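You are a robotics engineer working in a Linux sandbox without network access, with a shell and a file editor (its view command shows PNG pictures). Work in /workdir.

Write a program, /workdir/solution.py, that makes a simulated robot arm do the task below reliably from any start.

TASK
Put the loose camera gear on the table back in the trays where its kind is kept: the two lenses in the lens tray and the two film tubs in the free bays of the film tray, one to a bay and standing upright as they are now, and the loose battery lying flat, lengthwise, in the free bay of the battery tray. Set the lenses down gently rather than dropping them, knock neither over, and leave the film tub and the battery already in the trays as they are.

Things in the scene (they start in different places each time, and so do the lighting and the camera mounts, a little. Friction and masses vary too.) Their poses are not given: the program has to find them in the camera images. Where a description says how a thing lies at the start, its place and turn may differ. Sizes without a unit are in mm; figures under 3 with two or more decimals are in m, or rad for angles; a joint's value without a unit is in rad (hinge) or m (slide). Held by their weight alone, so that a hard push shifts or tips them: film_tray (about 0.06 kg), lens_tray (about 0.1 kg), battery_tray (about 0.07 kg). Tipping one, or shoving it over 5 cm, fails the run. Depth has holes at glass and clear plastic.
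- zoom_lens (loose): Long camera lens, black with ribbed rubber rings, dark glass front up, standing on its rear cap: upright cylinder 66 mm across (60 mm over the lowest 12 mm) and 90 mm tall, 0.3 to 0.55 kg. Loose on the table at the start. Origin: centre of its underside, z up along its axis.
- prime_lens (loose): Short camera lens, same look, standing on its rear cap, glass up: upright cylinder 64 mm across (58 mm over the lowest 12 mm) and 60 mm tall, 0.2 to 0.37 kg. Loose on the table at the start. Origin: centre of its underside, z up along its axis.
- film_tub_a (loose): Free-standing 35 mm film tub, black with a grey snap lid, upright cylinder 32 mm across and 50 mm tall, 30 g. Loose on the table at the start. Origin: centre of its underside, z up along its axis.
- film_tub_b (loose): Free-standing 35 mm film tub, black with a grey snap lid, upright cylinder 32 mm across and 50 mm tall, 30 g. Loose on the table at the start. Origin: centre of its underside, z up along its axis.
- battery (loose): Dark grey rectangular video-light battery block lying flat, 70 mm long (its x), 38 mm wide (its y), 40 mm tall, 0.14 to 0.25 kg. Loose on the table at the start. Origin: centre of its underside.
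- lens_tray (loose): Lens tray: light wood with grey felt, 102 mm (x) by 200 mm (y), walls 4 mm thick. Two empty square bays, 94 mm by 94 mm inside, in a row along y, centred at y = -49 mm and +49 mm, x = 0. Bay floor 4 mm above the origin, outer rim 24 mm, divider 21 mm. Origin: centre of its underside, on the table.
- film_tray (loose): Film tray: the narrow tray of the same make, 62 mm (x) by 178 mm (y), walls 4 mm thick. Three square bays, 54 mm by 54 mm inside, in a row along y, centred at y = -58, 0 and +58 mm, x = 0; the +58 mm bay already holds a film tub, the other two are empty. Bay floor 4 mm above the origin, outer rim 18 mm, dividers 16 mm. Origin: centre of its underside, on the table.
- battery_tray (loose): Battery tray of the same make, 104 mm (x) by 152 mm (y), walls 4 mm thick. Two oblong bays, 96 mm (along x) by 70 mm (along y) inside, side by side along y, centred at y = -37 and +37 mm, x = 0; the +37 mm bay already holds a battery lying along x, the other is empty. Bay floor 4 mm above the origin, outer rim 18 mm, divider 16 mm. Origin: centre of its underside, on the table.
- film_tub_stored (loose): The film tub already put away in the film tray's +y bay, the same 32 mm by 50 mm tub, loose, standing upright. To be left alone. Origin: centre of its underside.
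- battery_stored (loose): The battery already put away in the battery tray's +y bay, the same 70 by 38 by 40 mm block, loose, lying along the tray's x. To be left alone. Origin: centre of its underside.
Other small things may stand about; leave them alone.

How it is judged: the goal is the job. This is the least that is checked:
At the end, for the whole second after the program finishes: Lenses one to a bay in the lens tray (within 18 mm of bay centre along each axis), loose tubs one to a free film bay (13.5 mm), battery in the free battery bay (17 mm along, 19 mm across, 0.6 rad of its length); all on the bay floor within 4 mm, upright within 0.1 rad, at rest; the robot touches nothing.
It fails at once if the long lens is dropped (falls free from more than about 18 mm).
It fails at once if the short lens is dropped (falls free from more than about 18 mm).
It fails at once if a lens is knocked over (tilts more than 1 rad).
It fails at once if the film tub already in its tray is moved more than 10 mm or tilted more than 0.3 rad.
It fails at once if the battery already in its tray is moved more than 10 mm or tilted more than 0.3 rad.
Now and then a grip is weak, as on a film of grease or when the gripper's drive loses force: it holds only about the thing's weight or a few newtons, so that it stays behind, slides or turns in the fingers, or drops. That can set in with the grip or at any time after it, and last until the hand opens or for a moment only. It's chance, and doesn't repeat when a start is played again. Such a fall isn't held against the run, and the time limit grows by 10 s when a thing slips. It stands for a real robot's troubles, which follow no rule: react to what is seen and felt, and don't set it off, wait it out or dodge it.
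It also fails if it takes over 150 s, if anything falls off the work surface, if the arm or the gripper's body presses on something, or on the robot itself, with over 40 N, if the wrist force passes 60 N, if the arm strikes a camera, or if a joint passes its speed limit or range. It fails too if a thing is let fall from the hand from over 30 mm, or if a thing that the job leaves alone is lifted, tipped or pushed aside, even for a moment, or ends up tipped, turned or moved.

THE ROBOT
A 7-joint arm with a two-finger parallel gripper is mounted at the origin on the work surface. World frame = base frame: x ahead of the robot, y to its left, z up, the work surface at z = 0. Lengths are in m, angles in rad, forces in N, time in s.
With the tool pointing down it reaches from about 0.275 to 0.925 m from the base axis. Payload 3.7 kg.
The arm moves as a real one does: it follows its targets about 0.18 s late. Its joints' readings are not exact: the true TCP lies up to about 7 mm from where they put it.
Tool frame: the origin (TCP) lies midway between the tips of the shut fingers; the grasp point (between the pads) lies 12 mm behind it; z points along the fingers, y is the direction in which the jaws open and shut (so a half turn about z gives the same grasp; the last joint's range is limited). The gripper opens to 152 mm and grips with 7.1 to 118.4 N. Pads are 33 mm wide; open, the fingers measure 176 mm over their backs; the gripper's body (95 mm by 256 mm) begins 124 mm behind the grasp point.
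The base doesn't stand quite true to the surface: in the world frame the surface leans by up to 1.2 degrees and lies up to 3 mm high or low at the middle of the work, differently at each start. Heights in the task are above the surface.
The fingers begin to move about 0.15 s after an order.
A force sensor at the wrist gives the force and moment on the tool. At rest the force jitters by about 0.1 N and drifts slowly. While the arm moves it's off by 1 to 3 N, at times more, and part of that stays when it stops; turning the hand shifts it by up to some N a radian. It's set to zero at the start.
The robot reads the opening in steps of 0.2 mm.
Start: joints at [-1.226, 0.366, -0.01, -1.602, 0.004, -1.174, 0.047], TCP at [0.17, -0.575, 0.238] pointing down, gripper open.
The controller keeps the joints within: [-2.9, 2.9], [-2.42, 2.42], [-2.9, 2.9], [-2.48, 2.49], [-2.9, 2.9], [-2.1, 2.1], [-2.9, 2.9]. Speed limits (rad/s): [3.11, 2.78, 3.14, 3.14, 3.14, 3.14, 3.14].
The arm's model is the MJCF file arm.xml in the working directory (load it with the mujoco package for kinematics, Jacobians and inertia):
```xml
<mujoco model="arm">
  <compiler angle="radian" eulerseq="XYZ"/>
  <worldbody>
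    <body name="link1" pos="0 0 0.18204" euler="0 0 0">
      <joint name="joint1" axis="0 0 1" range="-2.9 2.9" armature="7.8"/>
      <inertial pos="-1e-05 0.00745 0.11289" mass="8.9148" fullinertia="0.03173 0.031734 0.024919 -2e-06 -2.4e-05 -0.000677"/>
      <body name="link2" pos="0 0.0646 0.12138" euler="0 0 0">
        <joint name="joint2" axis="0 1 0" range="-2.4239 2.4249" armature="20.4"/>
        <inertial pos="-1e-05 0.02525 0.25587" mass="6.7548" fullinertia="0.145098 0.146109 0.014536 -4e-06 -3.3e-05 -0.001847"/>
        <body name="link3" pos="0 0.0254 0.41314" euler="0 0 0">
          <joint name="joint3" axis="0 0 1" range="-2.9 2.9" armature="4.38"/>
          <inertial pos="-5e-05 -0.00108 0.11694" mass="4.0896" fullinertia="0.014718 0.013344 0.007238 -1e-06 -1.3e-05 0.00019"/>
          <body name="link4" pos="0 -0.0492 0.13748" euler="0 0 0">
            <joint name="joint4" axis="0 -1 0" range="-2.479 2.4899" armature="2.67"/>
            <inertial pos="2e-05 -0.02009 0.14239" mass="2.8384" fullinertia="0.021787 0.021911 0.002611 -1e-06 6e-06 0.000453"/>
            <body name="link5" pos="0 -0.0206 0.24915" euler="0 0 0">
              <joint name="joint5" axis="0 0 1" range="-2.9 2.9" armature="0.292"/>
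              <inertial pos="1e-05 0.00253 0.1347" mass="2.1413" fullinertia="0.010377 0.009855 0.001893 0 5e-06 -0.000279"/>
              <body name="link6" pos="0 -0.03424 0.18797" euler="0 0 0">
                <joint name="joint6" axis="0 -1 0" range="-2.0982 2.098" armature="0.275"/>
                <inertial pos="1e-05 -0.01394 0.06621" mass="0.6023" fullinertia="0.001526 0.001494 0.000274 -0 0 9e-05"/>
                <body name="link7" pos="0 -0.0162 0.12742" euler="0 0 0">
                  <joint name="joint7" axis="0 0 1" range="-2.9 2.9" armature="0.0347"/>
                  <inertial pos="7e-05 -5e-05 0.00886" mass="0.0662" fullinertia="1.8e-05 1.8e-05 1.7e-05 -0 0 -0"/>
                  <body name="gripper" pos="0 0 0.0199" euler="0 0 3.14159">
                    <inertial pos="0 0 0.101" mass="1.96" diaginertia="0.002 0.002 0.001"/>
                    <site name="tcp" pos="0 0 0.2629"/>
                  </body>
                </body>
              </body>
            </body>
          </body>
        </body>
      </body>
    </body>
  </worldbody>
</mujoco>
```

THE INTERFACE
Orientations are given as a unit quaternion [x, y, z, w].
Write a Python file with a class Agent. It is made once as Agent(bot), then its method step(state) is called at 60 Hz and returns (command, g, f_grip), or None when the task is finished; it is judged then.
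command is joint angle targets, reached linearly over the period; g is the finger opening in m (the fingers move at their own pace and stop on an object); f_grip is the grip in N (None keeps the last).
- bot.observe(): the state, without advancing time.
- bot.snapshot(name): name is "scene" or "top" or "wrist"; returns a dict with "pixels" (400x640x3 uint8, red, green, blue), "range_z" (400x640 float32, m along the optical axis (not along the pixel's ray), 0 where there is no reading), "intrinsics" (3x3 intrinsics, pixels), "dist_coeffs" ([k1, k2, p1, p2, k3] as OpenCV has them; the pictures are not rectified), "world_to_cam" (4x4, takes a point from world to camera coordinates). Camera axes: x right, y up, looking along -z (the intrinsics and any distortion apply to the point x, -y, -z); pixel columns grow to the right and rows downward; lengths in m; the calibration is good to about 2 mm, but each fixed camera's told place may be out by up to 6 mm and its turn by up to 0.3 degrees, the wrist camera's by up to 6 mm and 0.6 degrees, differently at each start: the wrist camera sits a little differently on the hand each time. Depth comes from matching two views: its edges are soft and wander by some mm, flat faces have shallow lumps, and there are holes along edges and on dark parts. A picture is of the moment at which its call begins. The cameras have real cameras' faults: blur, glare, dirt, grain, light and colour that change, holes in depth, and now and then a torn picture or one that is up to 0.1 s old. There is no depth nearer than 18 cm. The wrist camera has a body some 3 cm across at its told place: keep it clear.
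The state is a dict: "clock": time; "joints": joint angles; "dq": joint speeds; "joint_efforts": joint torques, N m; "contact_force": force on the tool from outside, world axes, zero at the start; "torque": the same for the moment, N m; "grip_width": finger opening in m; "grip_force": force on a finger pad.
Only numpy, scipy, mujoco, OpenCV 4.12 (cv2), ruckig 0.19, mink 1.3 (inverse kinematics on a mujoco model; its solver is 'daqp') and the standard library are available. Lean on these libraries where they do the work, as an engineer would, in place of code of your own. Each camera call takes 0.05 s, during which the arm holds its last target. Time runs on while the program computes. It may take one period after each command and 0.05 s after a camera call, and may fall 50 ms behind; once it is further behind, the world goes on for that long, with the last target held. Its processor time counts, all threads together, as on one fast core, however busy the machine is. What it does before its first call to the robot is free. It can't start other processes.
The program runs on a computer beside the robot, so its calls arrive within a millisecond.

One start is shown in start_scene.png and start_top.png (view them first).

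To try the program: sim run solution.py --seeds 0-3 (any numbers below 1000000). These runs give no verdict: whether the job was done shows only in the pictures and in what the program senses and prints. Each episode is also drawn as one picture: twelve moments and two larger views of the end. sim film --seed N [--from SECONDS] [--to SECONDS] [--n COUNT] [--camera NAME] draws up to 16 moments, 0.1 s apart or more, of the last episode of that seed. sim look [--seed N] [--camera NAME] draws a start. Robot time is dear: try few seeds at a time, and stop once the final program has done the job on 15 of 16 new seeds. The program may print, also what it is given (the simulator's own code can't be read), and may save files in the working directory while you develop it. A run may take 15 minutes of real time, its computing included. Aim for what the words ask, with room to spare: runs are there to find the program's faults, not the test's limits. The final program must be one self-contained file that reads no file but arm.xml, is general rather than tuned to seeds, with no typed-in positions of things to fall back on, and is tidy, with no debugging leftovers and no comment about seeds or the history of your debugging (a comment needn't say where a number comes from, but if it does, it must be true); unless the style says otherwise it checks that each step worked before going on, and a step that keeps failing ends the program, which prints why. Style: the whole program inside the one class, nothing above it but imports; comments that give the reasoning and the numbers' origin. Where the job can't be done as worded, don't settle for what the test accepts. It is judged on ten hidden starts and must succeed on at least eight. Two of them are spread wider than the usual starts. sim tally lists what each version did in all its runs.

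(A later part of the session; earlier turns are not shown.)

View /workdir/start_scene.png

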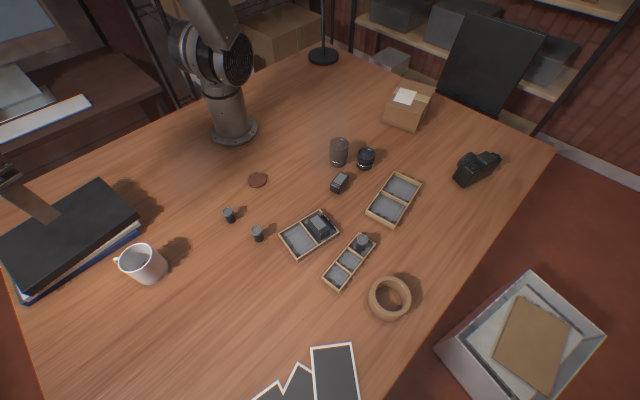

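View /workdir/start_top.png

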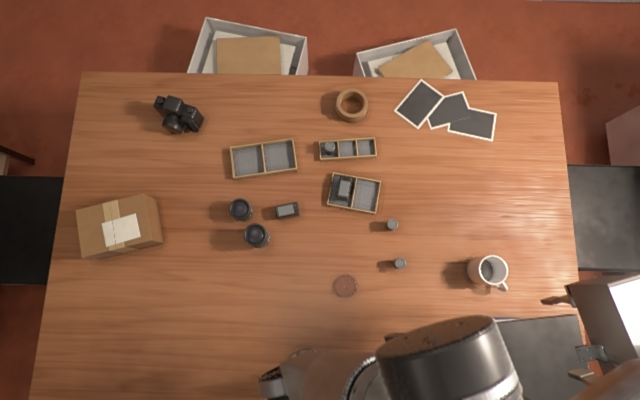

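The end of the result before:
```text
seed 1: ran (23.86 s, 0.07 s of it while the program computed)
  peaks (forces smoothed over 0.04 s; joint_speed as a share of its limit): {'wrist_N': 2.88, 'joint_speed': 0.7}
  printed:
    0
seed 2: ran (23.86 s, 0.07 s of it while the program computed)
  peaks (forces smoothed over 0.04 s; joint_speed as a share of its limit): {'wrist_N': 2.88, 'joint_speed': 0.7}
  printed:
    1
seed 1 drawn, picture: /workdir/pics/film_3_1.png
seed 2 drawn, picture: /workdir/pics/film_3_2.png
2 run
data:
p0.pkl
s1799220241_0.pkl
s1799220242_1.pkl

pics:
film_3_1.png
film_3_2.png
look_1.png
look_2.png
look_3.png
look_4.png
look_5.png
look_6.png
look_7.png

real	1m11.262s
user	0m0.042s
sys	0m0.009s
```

```bash
cd /workdir; cat > viz.py <<'E'
import pickle,sys,cv2,numpy as np
def cloud(d):
    K=d['intrinsics'];u,v=np.meshgrid(np.arange(640.),np.arange(400.))
    n=cv2.undistortPoints(np.stack([u,v],-1).reshape(-1,1,2),K,np.array(d['dist_coeffs'])).reshape(400,640,2)
    z=d['range_z'];P=np.stack([n[...,0]*z,-n[...,1]*z,-z],-1)
    T=np.linalg.inv(d['world_to_cam']);return P@T[:3,:3].T+T[:3,3],z>0
def pair(d,lo=-.01,hi=.1):
    P,ok=cloud(d)
    h=cv2.applyColorMap(np.clip((P[...,2]-lo)/(hi-lo)*255,0,255).astype('u1'),cv2.COLORMAP_TURBO);h[~ok]=0
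    return np.hstack([d['pixels'][...,::-1],h])
if __name__=='__main__':
    rec,log=pickle.load(open(sys.argv[1],'rb'))
    cv2.imwrite(sys.argv[2],np.vstack([pair(rec[int(i)]) for i in sys.argv[3:]]))
E
python viz.py data/s*_0.pkl a.png 0 4 6 8; python viz.py data/s*_0.pkl b.png 12 14 16 18;python viz.py data/s*_1.pkl c.png 24 25 26 27
```

View /workdir/a.png

View /workdir/b.png

View /workdir/c.png

View /workdir/pics/film_3_1.png

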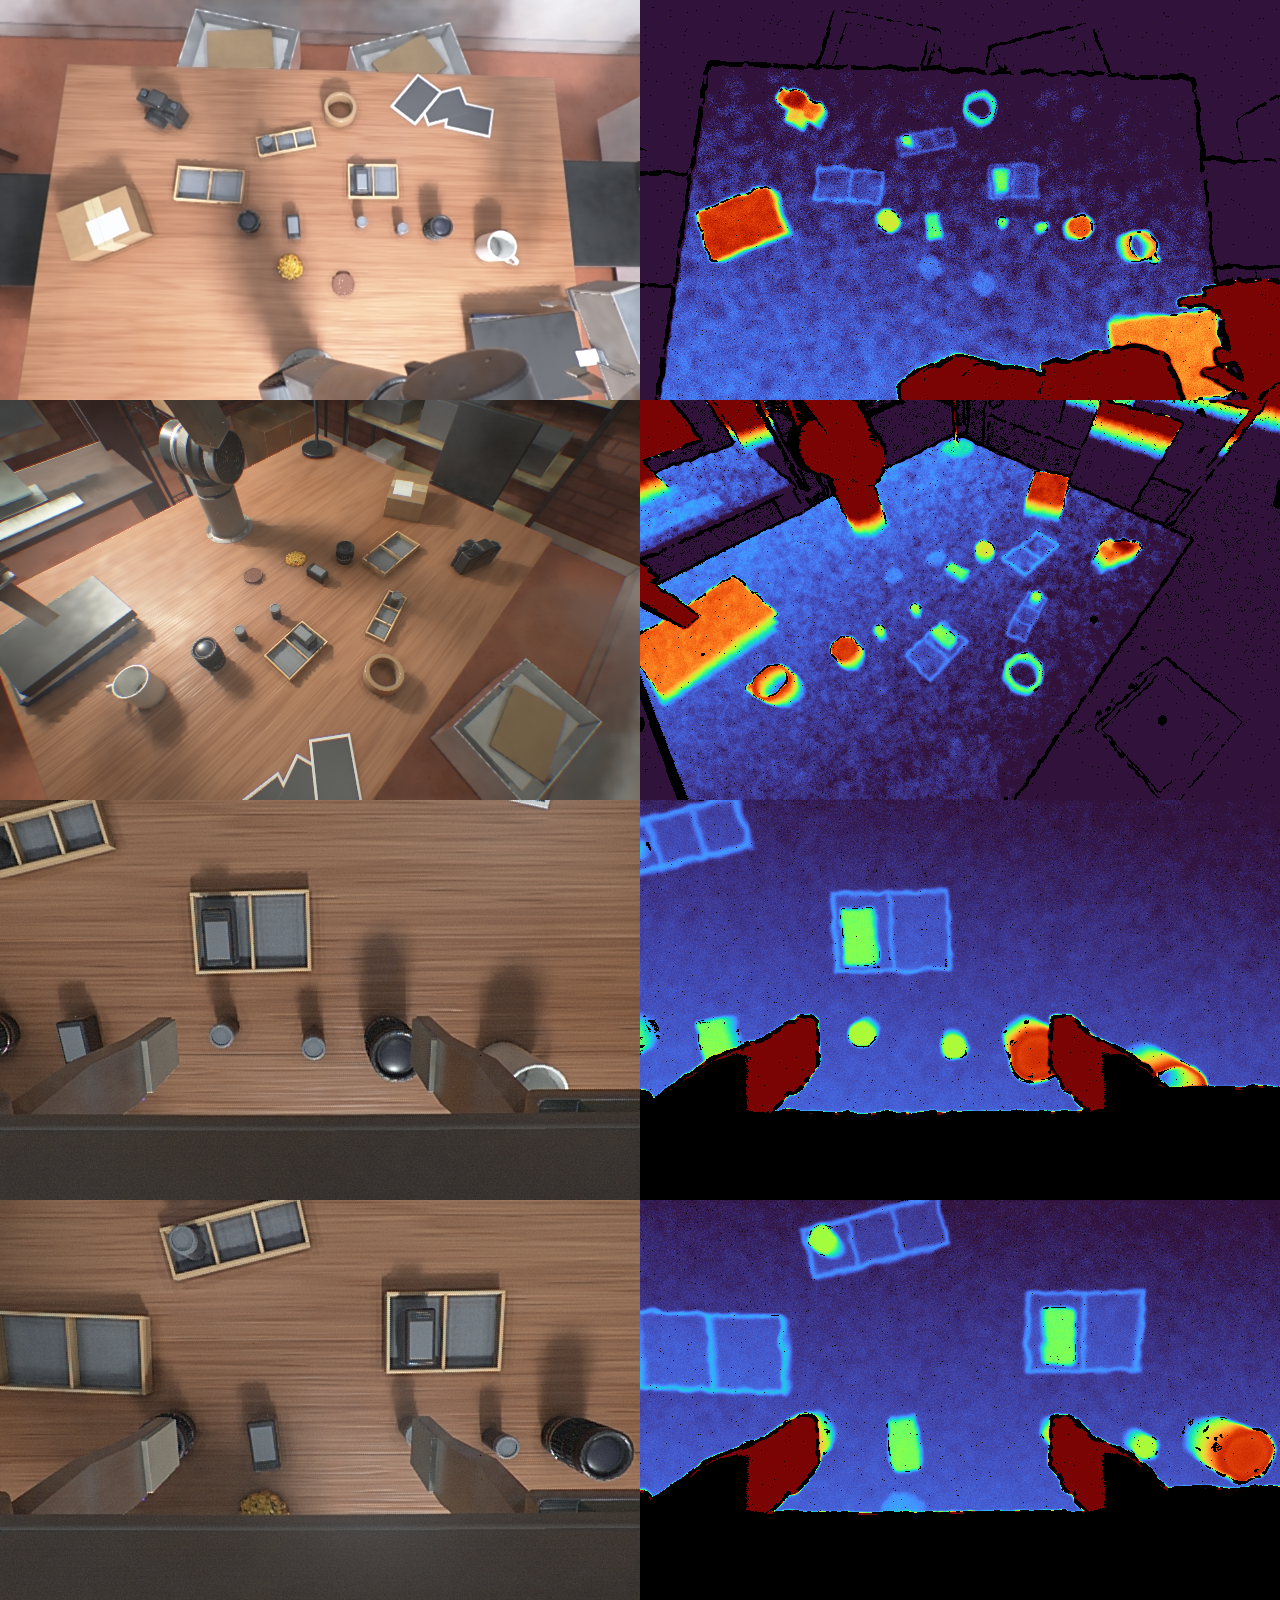

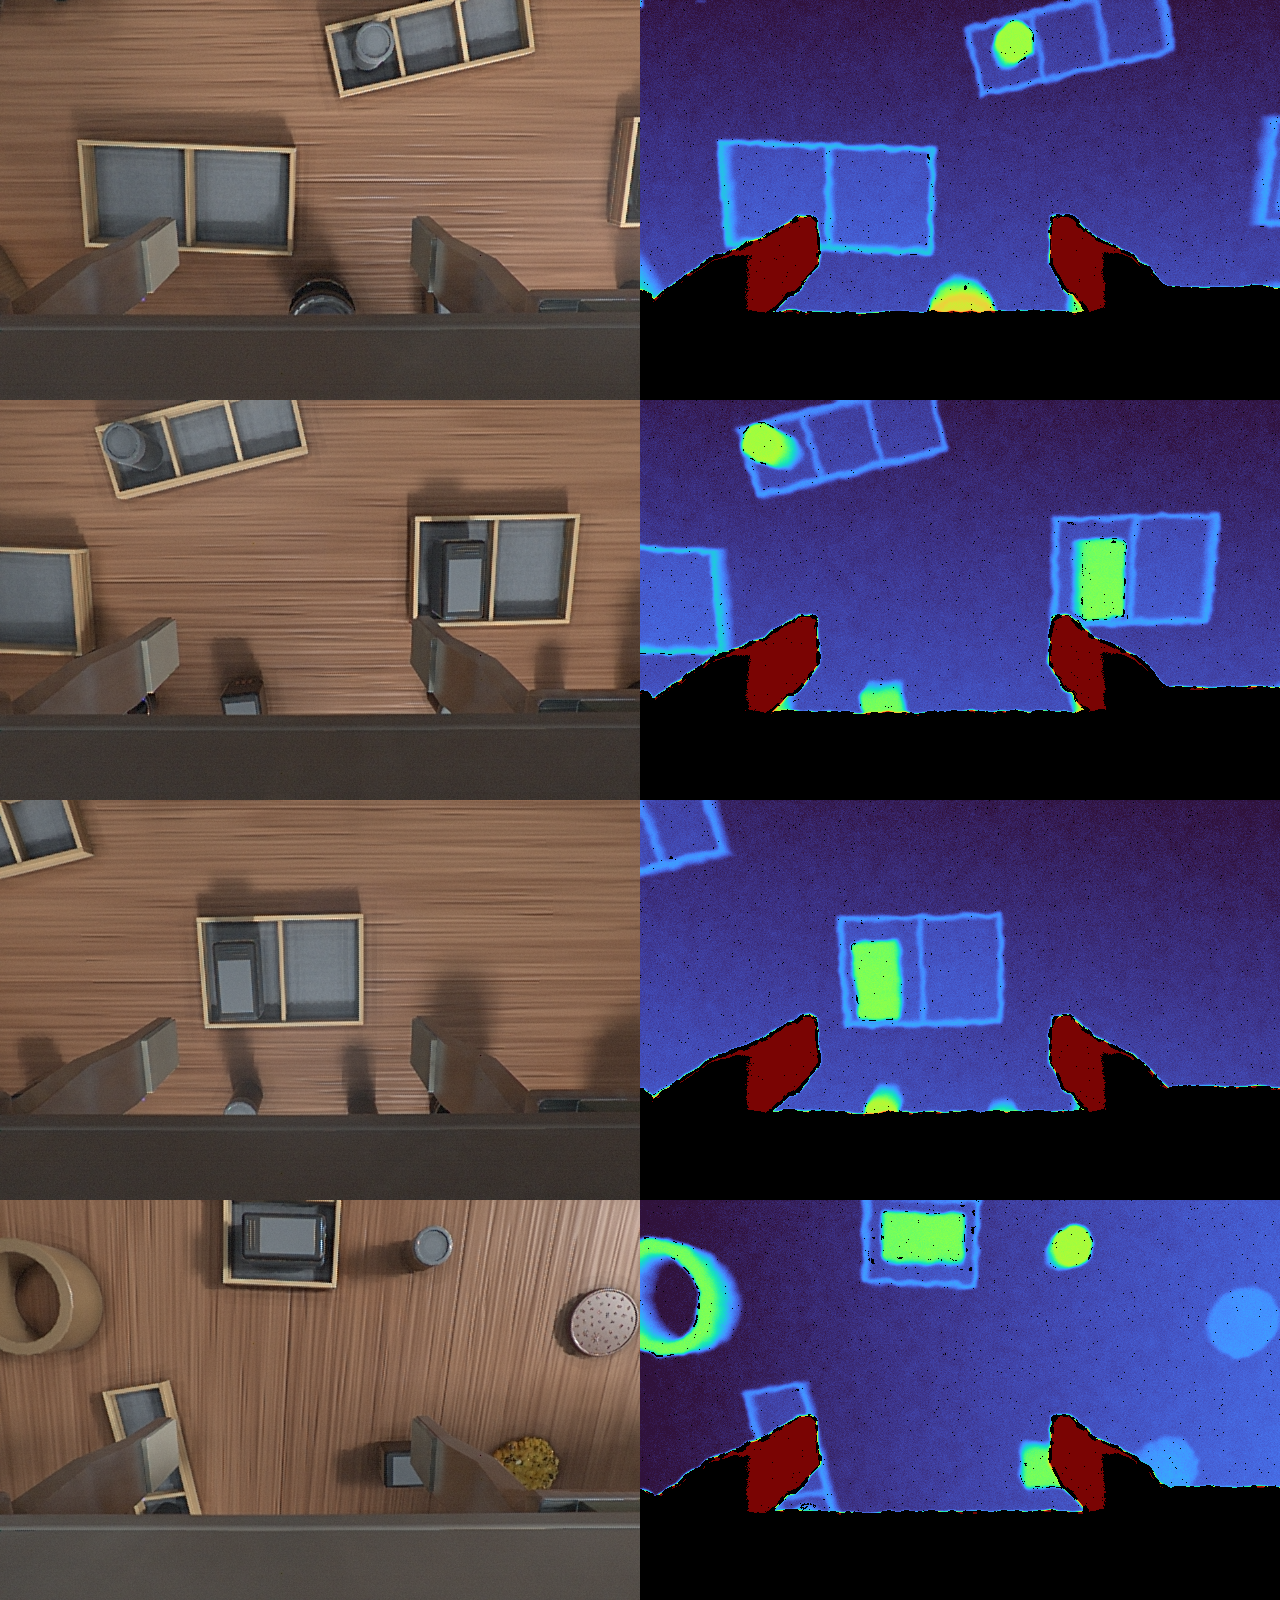

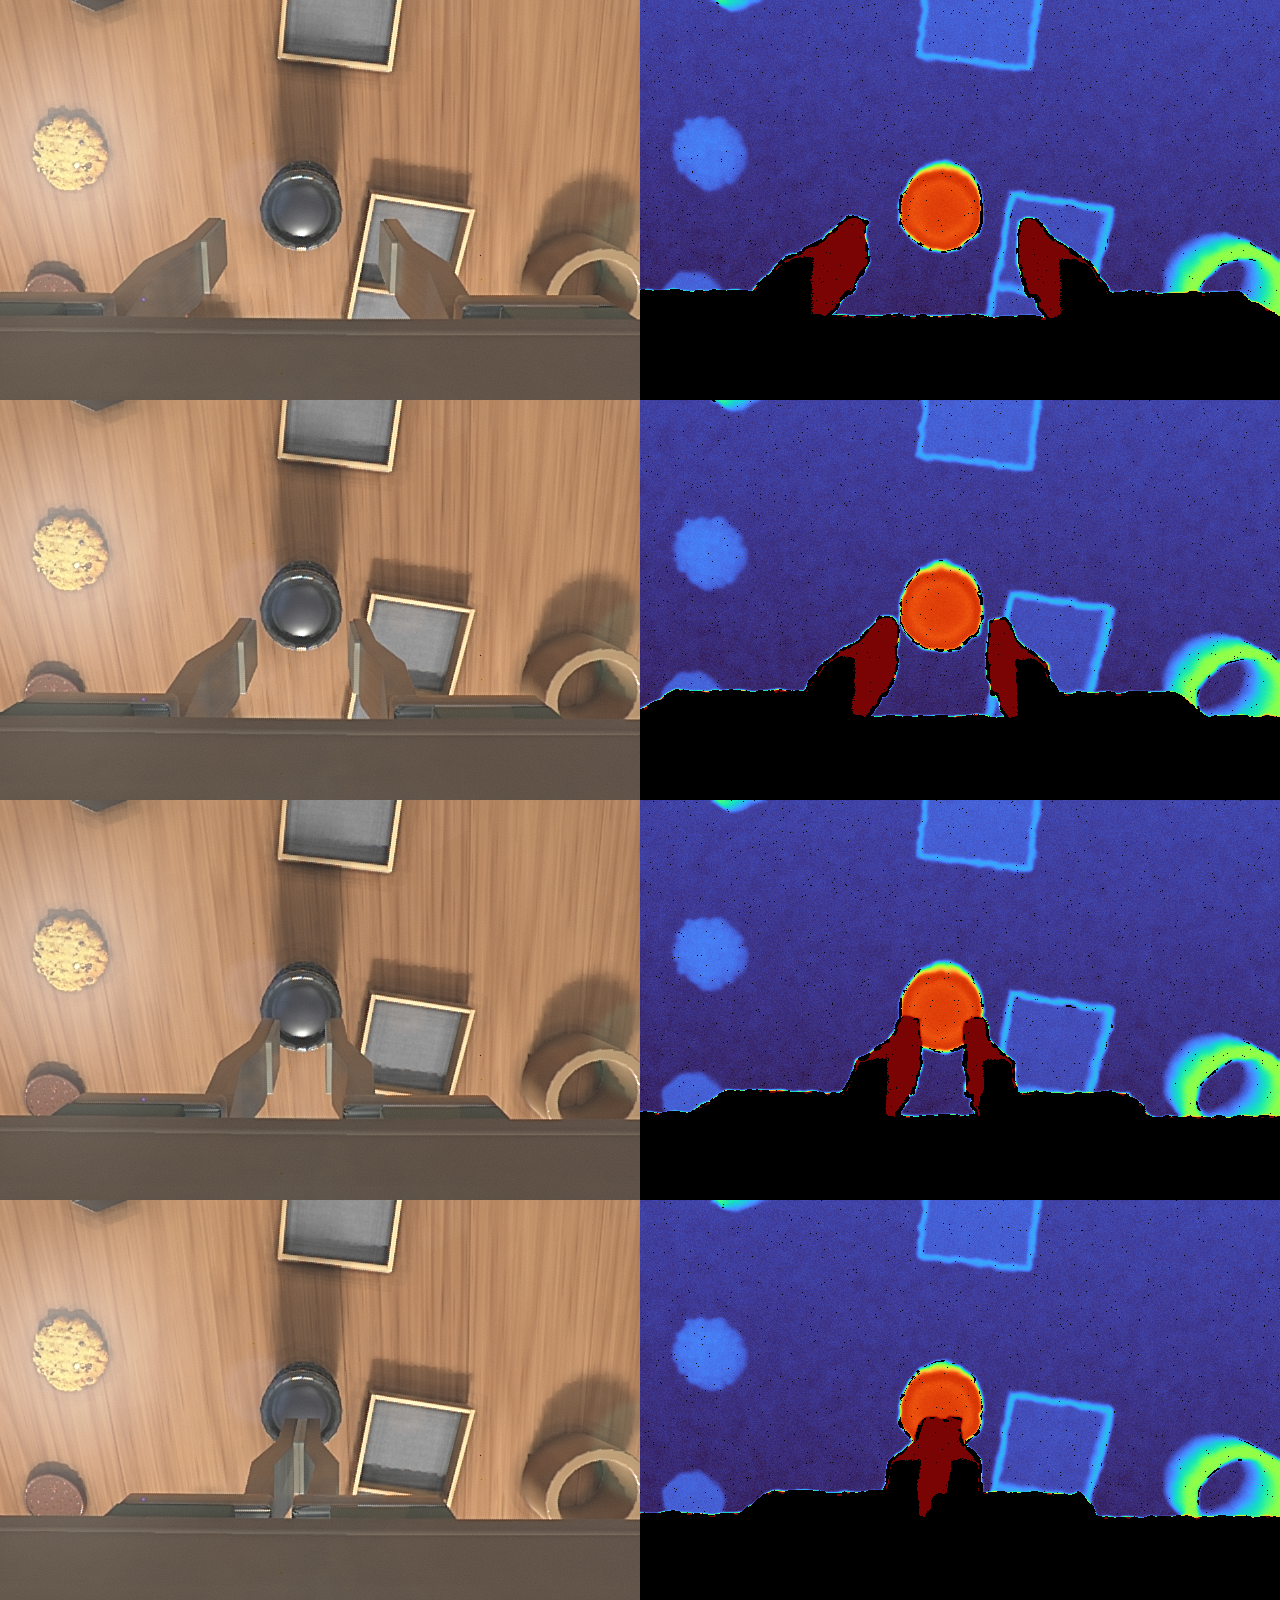

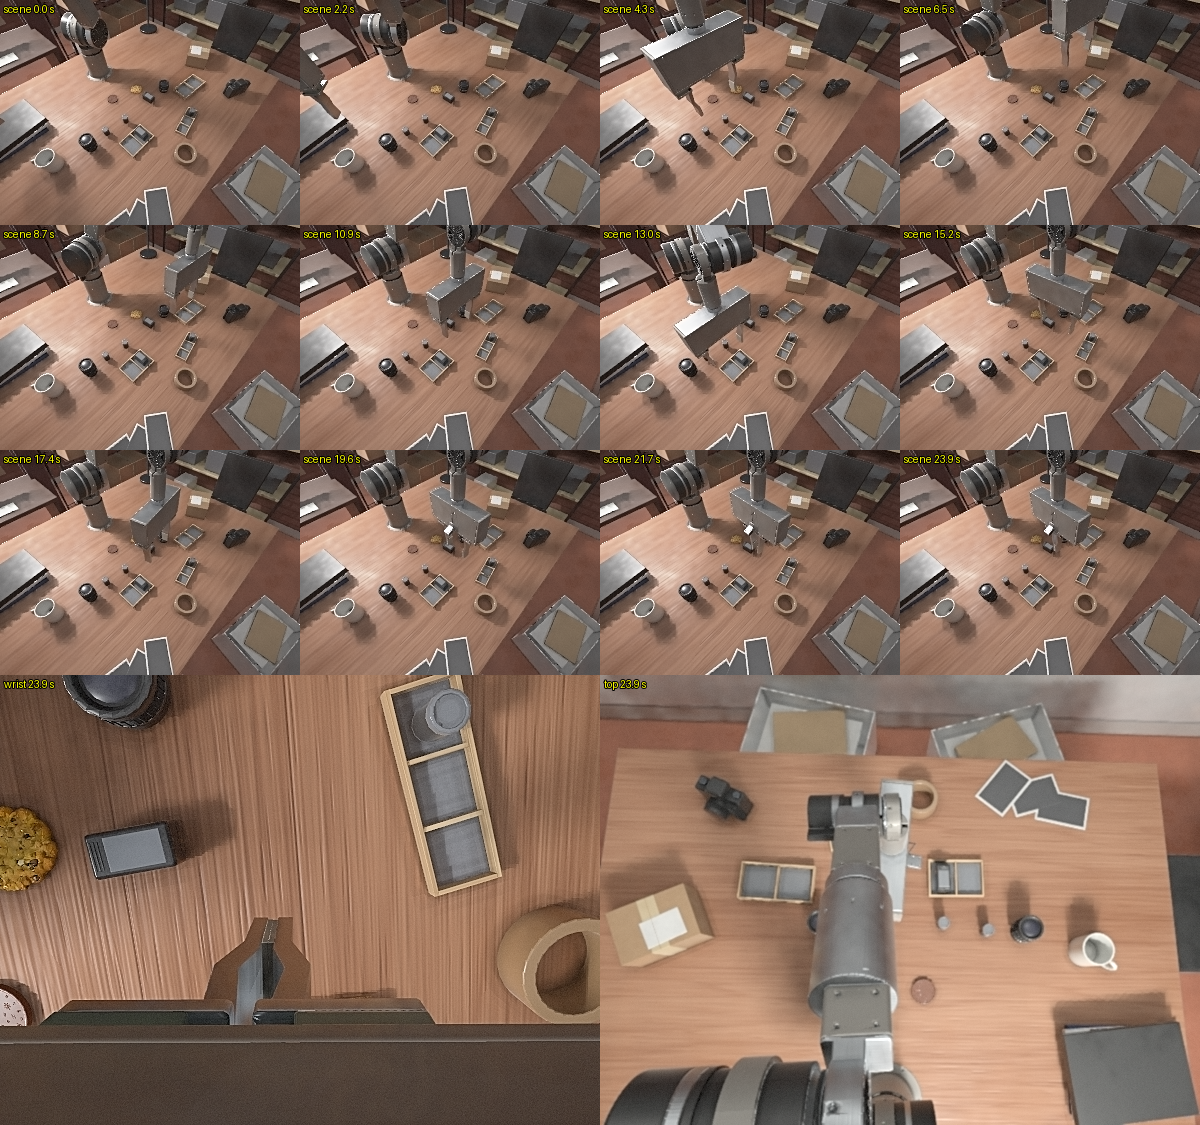

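```bash
cd /workdir; cat > an1.py <<'E'
import pickle,glob,numpy as np,mujoco,cv2
from viz import cloud
np.set_printoptions(precision=4,suppress=True,linewidth=160)
m=mujoco.MjModel.from_xml_path('arm.xml');D=mujoco.MjData(m)
def fk(q):
    D.qpos[:]=q;mujoco.mj_kinematics(m,D);T=np.eye(4);T[:3,:3]=D.site_xmat[0].reshape(3,3);T[:3,3]=D.site_xpos[0];return T
def plane(P):
    P=P[(abs(P[:,2])<.03)&(P[:,0]>.2)&(P[:,0]<.85)&(abs(P[:,1])<.5)]
    A=np.c_[P[:,0]-.55,P[:,1],np.ones(len(P))];w=np.ones(len(P),bool)
    for t in (.01,.006,.004,.004,.004):
        c=np.linalg.lstsq(A[w],P[w,2],rcond=None)[0];r=P[:,2]-A@c;w=abs(r)<t
    return c,r[w].std()
if __name__=='__main__':
  ims=[]
  for f in sorted(glob.glob('data/s*.pkl')):
    rec,log=pickle.load(open(f,'rb'))
    for i,d in enumerate(rec):
        P,ok=cloud(d);T=fk(d['st']['joints'])
        C=np.linalg.inv(T)@np.linalg.inv(d['world_to_cam'])
        if i%2==0:print(i,d['name'],d['x'],'err',(T[:3,3]-d['x'][:3])*1e3,'plane',*plane(P[ok]),C[:3,3] if d['name']=='wrist' else '',d['st']['contact_force'])
    row=[]
    for i in (22,25,27):
        d=rec[i];P,ok=cloud(d);T=fk(d['st']['joints']);Q=(P[ok]-T[:3,3])@T[:3,:3];Q=Q[Q[:,2]<.02]
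        print(d['st']['grip_width'])
        im=np.zeros((600,600,3),'u1')
        for k in range(0,600,30): im[k]=60;im[:,k]=60
        for a,b,o in ((1,2,250),(1,0,450)):
            u=(Q[:,a]*3000+300).astype(int);v=(Q[:,b]*3000+o-10*(o==250)).astype(int);k=(u>=0)&(u<600)&(v>=0)&(v<600);im[v[k],u[k]]=255
        row.append(im)
    ims.append(np.hstack(row))
  cv2.imwrite('a.png',np.vstack(ims))
  for st,q,g in log[::12][:60]+log[-200::4][:30]: print(round(st['clock'],2),fk(st['joints'])[:3,3],fk(q)[:3,3],st['contact_force'],st['torque'],g,st['grip_width'],st['grip_force'])
E
python an1.py
```

View /workdir/a.png

```text
0 top [ 0.17  -0.575  0.238 -1.284] err [-0.3614  0.0164 -0.2392] plane [-0.0163  0.004  -0.0074] 0.002042278718240076  [-0.0051  0.0082  0.1435]
2 top [ 0.17  -0.575  0.238 -1.284] err [-0.3599  0.0113 -0.2387] plane [-0.0156  0.0034 -0.0072] 0.002035750717775847  [ 0.0664 -0.0006  0.0081]
4 scene [ 0.17  -0.575  0.238 -1.284] err [-0.3679  0.0072 -0.2348] plane [-0.0147  0.0006 -0.0041] 0.0018154329441920423  [-0.0188  0.012  -0.1938]
6 wrist [ 0.52 -0.25  0.28 -0.  ] err [-0.362  -0.6952  0.0907] plane [-0.0249  0.005  -0.0028] 0.0011503638285599986 [ 0.0749  0.0117 -0.2438] [ 0.1806  0.9505 -0.0679]
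8 wrist [0.52 0.   0.28 0.  ] err [ 0.012  -0.5697  0.009 ] plane [-0.0264  0.003  -0.004 ] 0.0012402057349917177 [ 0.075   0.0117 -0.2437] [0.3577 0.9368 0.4111]
10 wrist [0.52 0.25 0.28 0.  ] err [ 0.2636 -0.5793  0.038 ] plane [-0.0263  0.0001 -0.0046] 0.0012213562458669113 [ 0.0749  0.0117 -0.2438] [0.2757 0.3844 0.3414]
12 wrist [0.55 0.2  0.13 0.  ] err [0.2678 0.327  0.7841] plane [-0.0277  0.0007 -0.0041] 0.0011744303740673506 [ 0.075   0.0117 -0.2438] [0.0797 0.7628 0.07  ]
14 wrist [0.55 0.   0.13 0.  ] err [-0.2571 -0.7069  0.031 ] plane [-0.0266  0.003  -0.0035] 0.0011812733339633774 [ 0.075   0.0117 -0.2437] [ 0.4783  0.8211 -0.1044]
16 wrist [ 0.55 -0.2   0.13 -0.  ] err [0.2968 0.7903 0.026 ] plane [-0.0257  0.0043 -0.0028] 0.0009741154992847437 [ 0.0749  0.0117 -0.2438] [0.0943 0.8157 0.5794]
18 wrist [ 0.55 -0.    0.14 -1.5 ] err [ 0.1005 -0.0826  0.0667] plane [-0.0205  0.0042 -0.0035] 0.0009244779995142192 [ 0.0752  0.0117 -0.2437] [ 0.2046  0.273  -0.0635]
20 wrist [ 0.55 -0.    0.14 -0.  ] err [0.0245 0.2532 0.0044] plane [-0.0265  0.003  -0.0035] 0.001178335815917693 [ 0.075   0.0117 -0.2437] [ 0.1526  0.5669 -0.1618]
22 wrist [0.55 0.   0.14 1.5 ] err [0.031  0.2484 0.0076] plane [-0.0246 -0.0038 -0.0037] 0.0009641415468855098 [ 0.075   0.0117 -0.2437] [-0.3311  0.7841  0.1214]
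24 wrist [0.55 0.   0.14 1.5 ] err [0.5198 0.2795 0.0013] plane [-0.0247 -0.0038 -0.0037] 0.0009601675166186847 [ 0.0749  0.0117 -0.2437] [-0.4621  0.838  -0.1536]
26 wrist [0.55 0.   0.14 1.5 ] err [ 0.4554  0.7241 -0.048 ] plane [-0.0247 -0.0039 -0.0037] 0.0009551561178744379 [ 0.075   0.0117 -0.2437] [-0.5343  0.6835 -0.2591]
0.15203
0.06003
0.00046
0 top [ 0.17  -0.575  0.238 -1.284] err [-0.3257  0.0266 -0.2397] plane [0.0048 0.0145 0.0119] 0.002020656283253355  [-0.0132  0.0431 -0.0724]
2 top [ 0.17  -0.575  0.238 -1.284] err [-0.3248  0.0289 -0.2374] plane [0.0048 0.0143 0.0119] 0.0020337903332386578  [-0.0638  0.0149  0.0143]
4 scene [ 0.17  -0.575  0.238 -1.284] err [-0.3208  0.0327 -0.2428] plane [0.0025 0.0172 0.0011] 0.0018125691087078394  [-0.0322 -0.116   0.0248]
6 wrist [ 0.52 -0.25  0.28 -0.  ] err [-0.36   -0.702   0.1036] plane [-0.0016  0.0136 -0.0054] 0.001282478184654962 [ 0.0749  0.0117 -0.2438] [ 0.3273 -0.197   0.3873]
8 wrist [0.52 0.   0.28 0.  ] err [ 0.0152 -0.5865  0.0124] plane [-0.0029  0.0105 -0.0051] 0.0012640006815852168 [ 0.075   0.0117 -0.2437] [-0.019   0.0078  0.0121]
10 wrist [0.52 0.25 0.28 0.  ] err [ 0.2658 -0.5821  0.0431] plane [-0.0028  0.0071 -0.0037] 0.0012986234589693892 [ 0.0749  0.0118 -0.2438] [-0.2999  0.1257  0.176 ]
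12 wrist [0.55 0.2  0.13 0.  ] err [0.2722 0.3122 0.7936] plane [-0.0029  0.0068 -0.0036] 0.0012464566667331083 [ 0.075   0.0117 -0.2438] [ 0.1301 -0.0308 -0.2301]
14 wrist [0.55 0.   0.13 0.  ] err [-0.2445 -0.5458  0.0101] plane [-0.0023  0.0101 -0.0046] 0.0014077217371736314 [ 0.075   0.0117 -0.2437] [-0.0102 -0.0612 -0.0145]
16 wrist [ 0.55 -0.2   0.13 -0.  ] err [0.2785 0.7935 0.0194] plane [-0.0016  0.0138 -0.0048] 0.0013587780099077833 [ 0.0749  0.0117 -0.2438] [ 0.1214 -0.2119  0.2195]
18 wrist [ 0.55 -0.    0.14 -1.5 ] err [ 0.0907 -0.0834  0.0543] plane [-0.0062  0.0143 -0.0049] 0.0011617705546822807 [ 0.0752  0.0117 -0.2437] [ 0.0839 -0.014  -0.0912]
20 wrist [ 0.55 -0.    0.14 -0.  ] err [0.0208 0.2422 0.0041] plane [-0.0025  0.01   -0.0046] 0.0013748853927513438 [ 0.075   0.0117 -0.2437] [ 0.2878  0.0374 -0.1151]
22 wrist [0.55 0.   0.14 1.5 ] err [0.0257 0.2397 0.0026] plane [ 0.0023  0.013  -0.0048] 0.001019747509834495 [ 0.075   0.0117 -0.2437] [-0.3745  0.2288 -0.0409]
24 wrist [0.55 0.   0.14 1.5 ] err [0.5194 0.2625 0.0082] plane [ 0.0022  0.0136 -0.0048] 0.0009887477588803521 [ 0.075   0.0117 -0.2437] [-0.4596  0.2433 -0.053 ]
26 wrist [0.55 0.   0.14 1.5 ] err [ 0.457   0.7174 -0.0514] plane [ 0.0024  0.0128 -0.0047] 0.0010314808923484445 [ 0.075   0.0117 -0.2437] [-0.49    0.3135  0.1246]
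0.15203
0.06003
0.00046
0.0 [ 0.1697 -0.575   0.2378] [ 0.17  -0.575  0.238] [0. 0. 0.] [ 0.0005  0.0027 -0.0015] 0.152 0.15249000000000001 0.0
0.5 [ 0.1714 -0.5747  0.2376] [ 0.18   -0.5692  0.2412] [-0.2137 -0.2016 -0.0433] [-0.0024  0.0264  0.0007] 0.152 0.15226 0.0
0.7 [ 0.1816 -0.5704  0.241 ] [ 0.2245 -0.5435  0.2556] [-1.1376 -1.2039 -0.2688] [-0.1647  0.2753 -0.0259] 0.152 0.15203 0.0
0.9 [ 0.2252 -0.5442  0.2555] [ 0.2775 -0.513   0.2727] [ 1.1262 -2.2799  0.9144] [-0.0486  0.0113 -0.0051] 0.152 0.15203 0.0
1.1 [ 0.2724 -0.5121  0.2679] [ 0.2993 -0.5004  0.2798] [1.8746 0.6597 1.0323] [ 0.1108 -0.1687  0.0226] 0.152 0.15203 0.0
1.3 [ 0.2951 -0.5004  0.2762] [ 0.3  -0.5   0.28] [ 1.1066 -0.4906 -0.0391] [ 0.0545 -0.1062  0.0113] 0.152 0.15203 0.0
1.5 [ 0.299  -0.4997  0.2786] [ 0.3  -0.5   0.28] [ 1.27    0.2269 -0.5755] [ 0.0902 -0.1223 -0.0003] 0.152 0.15203 0.0
1.7 [ 0.2993 -0.5002  0.2795] [ 0.3  -0.5   0.28] [ 0.0298 -0.2783 -0.0527] [0.0085 0.0018 0.0047] 0.152 0.15203 0.0
1.9 [ 0.2998 -0.5     0.2799] [ 0.3009 -0.499   0.28  ] [-0.0866 -0.1805  0.0637] [ 0.0095 -0.0015 -0.0044] 0.152 0.15203 0.0
2.1 [ 0.3033 -0.498   0.2809] [ 0.3217 -0.4754  0.28  ] [-1.0692 -1.0553 -1.0403] [-0.1009  0.1554 -0.0133] 0.152 0.15203 0.0
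2.3 [ 0.3272 -0.4717  0.2831] [ 0.3765 -0.413   0.28  ] [-0.2624 -1.6795 -0.0684] [-0.1662  0.2114 -0.0219] 0.152 0.15203 0.0
2.5 [ 0.3822 -0.4109  0.2838] [ 0.4463 -0.3338  0.28  ] [-0.695  -1.2441 -0.0943] [-0.0712  0.0738 -0.0085] 0.152 0.15203 0.0
2.7 [ 0.4482 -0.3339  0.2843] [ 0.4999 -0.2729  0.28  ] [ 0.1851  0.5266 -1.1706] [ 0.1257 -0.113   0.0157] 0.152 0.15203 0.0
2.9 [ 0.4974 -0.2746  0.2859] [ 0.5193 -0.2508  0.28  ] [ 0.1172  3.7049 -0.3865] [ 0.2287 -0.1575  0.0269] 0.152 0.15203 0.0
3.1 [ 0.5169 -0.2519  0.2843] [ 0.52 -0.25  0.28] [ 0.9241  1.405  -0.227 ] [ 0.1349 -0.0662  0.0196] 0.152 0.15203 0.0
3.3 [ 0.5192 -0.2505  0.2813] [ 0.52 -0.25  0.28] [ 0.3161 -0.3521  0.0627] [0.0058 0.0039 0.0009] 0.152 0.15203 0.0
3.5 [ 0.5195 -0.2507  0.2803] [ 0.52 -0.25  0.28] [ 0.223  -0.0524  0.2521] [0.0017 0.0033 0.0012] 0.152 0.15203 0.0
3.8 [ 0.5198 -0.2504  0.28  ] [ 0.52  -0.249  0.28 ] [0.346  0.1956 0.6154] [0.0172 0.0038 0.0034] 0.152 0.15203 0.0
4.0 [ 0.5213 -0.2473  0.28  ] [ 0.52   -0.2254  0.28  ] [ 0.0051 -0.3282  0.0983] [-0.1157  0.0638  0.006 ] 0.152 0.15203 0.0
4.2 [ 0.5207 -0.2202  0.2772] [ 0.52  -0.163  0.28 ] [-0.858  -1.1939 -0.127 ] [-0.1857  0.0345 -0.0013] 0.152 0.15203 0.0
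4.4 [ 0.5213 -0.1584  0.2785] [ 0.52   -0.0838  0.28  ] [-1.7134 -1.0124 -0.5394] [-0.0826 -0.0043  0.0047] 0.152 0.15203 0.0
4.6 [ 0.5217 -0.0823  0.2794] [ 0.52   -0.0229  0.28  ] [0.4823 0.916  0.8757] [ 0.1117 -0.0055  0.0034] 0.152 0.15203 0.0
4.8 [ 0.5211 -0.0243  0.2794] [ 0.52   -0.0008  0.28  ] [ 0.6644  2.7318 -0.5837] [ 0.2175 -0.0049  0.    ] 0.152 0.15203 0.0
5.0 [ 0.5205 -0.0023  0.2791] [0.52 0.   0.28] [-0.3841  0.9544 -1.3474] [0.1178 0.0026 0.0022] 0.152 0.15203 0.0
5.2 [ 0.5201 -0.0006  0.2797] [0.52 0.   0.28] [ 0.0444  0.1893 -0.3287] [0.0076 0.0096 0.0019] 0.152 0.15203 0.0
5.4 [ 0.52   -0.0006  0.28  ] [0.52 0.   0.28] [-0.1466  0.0977  0.0597] [-0.0018  0.0022 -0.0025] 0.152 0.15203 0.0
5.7 [ 0.52   -0.0006  0.28  ] [0.52  0.001 0.28 ] [ 0.0389 -0.5737  0.1774] [-0.0703  0.0078 -0.0067] 0.152 0.15203 0.0
5.9 [0.52   0.0032 0.28  ] [0.52   0.0246 0.28  ] [ 0.2221 -1.8436  0.1796] [-0.1332  0.0054 -0.0028] 0.152 0.15203 0.0
6.1 [0.5192 0.0298 0.28  ] [0.52  0.087 0.28 ] [-0.4247 -1.6428 -0.4876] [-0.194  -0.0247 -0.0034] 0.152 0.15203 0.0
6.3 [0.5171 0.0904 0.2815] [0.52   0.1662 0.28  ] [ 1.1573 -1.0499 -0.0783] [-0.0918  0.0485  0.0007] 0.152 0.15203 0.0
6.5 [0.519  0.1666 0.2822] [0.52   0.2271 0.28  ] [0.4557 0.1624 0.6433] [ 0.093   0.0226 -0.0034] 0.152 0.15203 0.0
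6.7 [0.5181 0.2246 0.2815] [0.52   0.2492 0.28  ] [ 0.7937  2.8869 -1.3638] [0.2025 0.0302 0.0054] 0.152 0.15203 0.0
6.9 [0.5184 0.2468 0.2811] [0.52 0.25 0.28] [-0.11    0.9855  0.4183] [0.1065 0.0134 0.0005] 0.152 0.15203 0.0
7.1 [0.5197 0.2491 0.2804] [0.52 0.25 0.28] [-0.1879  0.0852  0.1265] [ 0.0076  0.0071 -0.0057] 0.152 0.15203 0.0
7.3 [0.5202 0.2493 0.2802] [0.52 0.25 0.28] [-0.196   0.0435  0.1891] [-0.0095  0.0094 -0.0063] 0.152 0.15203 0.0
7.6 [0.5202 0.2497 0.28  ] [0.5202 0.2497 0.279 ] [-0.2509  0.3198  0.3133] [ 0.0219  0.0133 -0.0023] 0.152 0.15203 0.0
7.8 [0.5202 0.2502 0.279 ] [0.5249 0.2418 0.2554] [-2.3385 -1.057   0.5691] [-0.1427  0.2141 -0.0027] 0.152 0.15203 0.0
8.0 [0.5268 0.2464 0.2535] [0.536  0.2233 0.2   ] [-0.8299  0.8895  2.7775] [0.0505 0.0884 0.0058] 0.152 0.15203 0.0
8.2 [0.5375 0.2292 0.2005] [0.5464 0.206  0.148 ] [ 0.1924 -0.7621  0.5294] [-0.0078  0.0097 -0.0039] 0.152 0.15203 0.0
8.4 [0.5461 0.2124 0.1517] [0.5499 0.2001 0.1303] [ 1.2233 -0.3598 -1.8122] [-0.0674 -0.0296 -0.0015] 0.152 0.15203 0.0
8.6 [0.5493 0.2045 0.1331] [0.55 0.2  0.13] [ 0.4806 -0.3318 -1.5392] [-0.0353  0.0002  0.0014] 0.152 0.15203 0.0
8.8 [0.5503 0.2017 0.1313] [0.55 0.2  0.13] [ 0.1285 -0.2274  0.0415] [-0.0118  0.0103  0.0015] 0.152 0.15203 0.0
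9.0 [0.5503 0.2006 0.1309] [0.55 0.2  0.13] [ 0.03    0.0748 -0.0433] [-0.0114  0.0071  0.0021] 0.152 0.15203 0.0
9.3 [0.5501 0.2002 0.1303] [0.55   0.1976 0.13  ] [ 0.4708 -0.0022 -0.0815] [ 0.0124 -0.016   0.0081] 0.152 0.15203 0.0
9.5 [0.5496 0.195  0.1283] [0.55   0.1676 0.13  ] [-0.1372  0.841  -0.1383] [0.1755 0.0067 0.0027] 0.152 0.15203 0.0
9.7 [0.5483 0.1617 0.1242] [0.55   0.1018 0.13  ] [1.5768 0.2633 0.1853] [ 0.1878 -0.0005 -0.0025] 0.152 0.15203 0.0
9.9 [0.5492 0.0982 0.1253] [0.55   0.0349 0.13  ] [ 0.1202 -0.8517  0.2359] [-0.0002 -0.0258 -0.0055] 0.152 0.15203 0.0
10.1 [0.5489 0.0346 0.1257] [0.55   0.0029 0.13  ] [ 0.8264 -2.6163 -0.2794] [-0.1877 -0.0125  0.0002] 0.152 0.15203 0.0
10.3 [0.5484 0.0035 0.1262] [0.55 0.   0.13] [ 0.5655 -1.8443 -0.7587] [-0.159  -0.0008 -0.0035] 0.152 0.15203 0.0
10.5 [ 0.5494 -0.0006  0.1289] [0.55 0.   0.13] [-0.2202 -0.0295  0.0998] [-0.0054 -0.0021 -0.0008] 0.152 0.15203 0.0
10.7 [ 0.5497 -0.0005  0.1299] [0.55 0.   0.13] [ 0.2446  0.3458 -0.0965] [0.0007 0.0098 0.0016] 0.152 0.15203 0.0
11.0 [ 0.5498 -0.0006  0.13  ] [ 0.55   -0.0001  0.13  ] [ 0.0958  0.0936 -0.095 ] [0.0019 0.0136 0.0011] 0.152 0.15203 0.0
11.2 [ 0.5498 -0.0023  0.1301] [ 0.55  -0.015  0.13 ] [-0.025   0.5242  0.5075] [ 0.0248  0.0231 -0.0066] 0.152 0.15203 0.0
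11.4 [ 0.5496 -0.0196  0.13  ] [ 0.55   -0.0679  0.13  ] [0.0951 1.2898 0.8286] [ 0.2164 -0.0135 -0.0024] 0.152 0.15203 0.0
11.6 [ 0.5475 -0.072   0.1311] [ 0.55   -0.1401  0.13  ] [-1.2371  0.6506 -0.4023] [ 0.0951  0.1173 -0.0034] 0.152 0.15203 0.0
11.8 [ 0.5496 -0.1401  0.1333] [ 0.55   -0.1886  0.13  ] [-1.2071 -1.3664  1.2173] [-0.1353  0.0256  0.0008] 0.152 0.15203 0.0
12.0 [ 0.5484 -0.1863  0.1326] [ 0.55 -0.2   0.13] [-0.4293 -2.4159  1.0294] [-0.2092  0.0602 -0.0036] 0.152 0.15203 0.0
12.2 [ 0.5493 -0.1987  0.1313] [ 0.55 -0.2   0.13] [ 0.2751 -0.6209  0.0764] [-0.0436  0.0078 -0.0062] 0.152 0.15203 0.0
12.4 [ 0.55   -0.1991  0.1303] [ 0.55 -0.2   0.13] [0.1094 0.0918 0.1448] [-0.0068  0.0086 -0.0039] 0.152 0.15203 0.0
12.6 [ 0.5503 -0.1992  0.1301] [ 0.55 -0.2   0.13] [-0.0438 -0.1323 -0.1354] [ 0.0006  0.0046 -0.0022] 0.152 0.15203 0.0
18.85 [0.55   0.0002 0.14  ] [0.55 0.   0.14] [-0.3045  0.1103 -0.0435] [ 0.0024  0.0135 -0.001 ] 0.1 0.15203 0.0
19.02 [0.55   0.0002 0.14  ] [0.55 0.   0.14] [-0.3531  0.2281 -0.1234] [0.0074 0.0134 0.0039] 0.1 0.15203 0.0
19.08 [0.55   0.0002 0.14  ] [0.55 0.   0.14] [-0.3498  0.1795  0.1008] [0.0099 0.0058 0.0025] 0.1 0.15203 0.0
19.15 [0.55   0.0002 0.14  ] [0.55 0.   0.14] [-0.4098  0.1219 -0.0937] [-0.0051  0.0145 -0.0014] 0.1 0.1472 0.0
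19.22 [0.55   0.0002 0.14  ] [0.55 0.   0.14] [-0.3466  0.1466 -0.2818] [-0.0005  0.0098 -0.0004] 0.1 0.13455 0.0
19.28 [0.55   0.0002 0.14  ] [0.55 0.   0.14] [-0.5109  0.3165 -0.206 ] [0.0032 0.0128 0.0011] 0.1 0.12029000000000001 0.0
19.35 [0.55   0.0002 0.14  ] [0.55 0.   0.14] [-0.3887  0.0811  0.0195] [0.0042 0.0141 0.0041] 0.1 0.10649 0.0
19.42 [0.55   0.0002 0.14  ] [0.55 0.   0.14] [-0.3752  0.2298 -0.0748] [ 0.0014  0.0164 -0.003 ] 0.1 0.10166 0.0
19.48 [0.55   0.0002 0.14  ] [0.55 0.   0.14] [-0.4753  0.3054 -0.0788] [0.0035 0.0136 0.0071] 0.1 0.10028000000000001 0.0
19.55 [0.55   0.0002 0.14  ] [0.55 0.   0.14] [-0.4295  0.1885  0.034 ] [0.0098 0.012  0.0042] 0.1 0.10005 0.0
19.62 [0.5503 0.0003 0.14  ] [0.55 0.   0.14] [-0.2399 -0.1294 -0.0732] [-0.0013 -0.0253  0.0086] 0.1 0.10005 0.0
19.68 [0.5505 0.0003 0.14  ] [0.55 0.   0.14] [-0.4247  0.1455  0.0499] [ 0.0029  0.0129 -0.0027] 0.1 0.10005 0.0
19.75 [0.5505 0.0003 0.14  ] [0.55 0.   0.14] [-0.4169  0.1675  0.0411] [0.0036 0.0081 0.0029] 0.1 0.10005 0.0
19.87 [0.5505 0.0003 0.14  ] [0.55 0.   0.14] [-0.4353  0.3384 -0.0349] [0.0007 0.0125 0.0041] 0.06 0.10005 0.0
19.93 [0.5505 0.0003 0.14  ] [0.55 0.   0.14] [-0.3669  0.0689 -0.0715] [0.004  0.0134 0.0008] 0.06 0.10005 0.0
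20.0 [0.5505 0.0003 0.14  ] [0.55 0.   0.14] [-0.3122  0.2014 -0.1976] [0.005  0.0158 0.0078] 0.06 0.09913000000000001 0.0
20.07 [0.5505 0.0003 0.14  ] [0.55 0.   0.14] [-0.2685  0.2544  0.0144] [0.003  0.0169 0.002 ] 0.06 0.08924 0.0
20.13 [0.5505 0.0003 0.14  ] [0.55 0.   0.14] [-0.3842  0.298  -0.2304] [ 0.0047  0.014  -0.0006] 0.06 0.07544000000000001 0.0
20.2 [0.5505 0.0003 0.14  ] [0.55 0.   0.14] [-0.381   0.2051  0.0201] [0.004  0.0178 0.0048] 0.06 0.06417 0.0
20.27 [0.5505 0.0003 0.14  ] [0.55 0.   0.14] [-0.419   0.2357 -0.1475] [-0.0007  0.015   0.0031] 0.06 0.060950000000000004 0.0
20.33 [0.5505 0.0003 0.14  ] [0.55 0.   0.14] [-0.29    0.1822  0.0356] [0.0069 0.016  0.0025] 0.06 0.06026 0.0
20.4 [0.5505 0.0003 0.14  ] [0.55 0.   0.14] [-0.3621  0.2772  0.0783] [0.005  0.0166 0.0037] 0.06 0.06003 0.0
20.47 [0.5505 0.0003 0.14  ] [0.55 0.   0.14] [-0.405   0.3164 -0.1799] [ 0.0079  0.018  -0.0072] 0.06 0.06003 0.0
20.53 [0.5505 0.0003 0.14  ] [0.55 0.   0.14] [-0.3048  0.28   -0.1137] [ 0.005   0.0166 -0.0001] 0.06 0.06003 0.0
20.6 [0.5505 0.0003 0.14  ] [0.55 0.   0.14] [-0.4171  0.1825 -0.003 ] [ 0.0107  0.0184 -0.0002] 0.06 0.06003 0.0
20.67 [0.5505 0.0003 0.14  ] [0.55 0.   0.14] [-0.3786  0.0631 -0.0939] [ 0.0022  0.0132 -0.0003] 0.03 0.06003 0.0
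20.78 [0.5505 0.0003 0.14  ] [0.55 0.   0.14] [-0.4164  0.1727 -0.1566] [0.0073 0.0161 0.0009] 0.03 0.06003 0.0
20.85 [0.5505 0.0003 0.14  ] [0.55 0.   0.14] [-0.367   0.1812 -0.0241] [ 0.006   0.0157 -0.0016] 0.03 0.06003 0.0
20.92 [0.5505 0.0006 0.14  ] [0.55 0.   0.14] [-0.4891  0.4829 -0.0985] [0.0308 0.04   0.0024] 0.03 0.0552 0.0
20.98 [0.5505 0.0007 0.14  ] [0.55 0.   0.14] [-0.2637  0.1963 -0.2038] [0.0087 0.0173 0.0039] 0.03 0.042550000000000004 0.0
```

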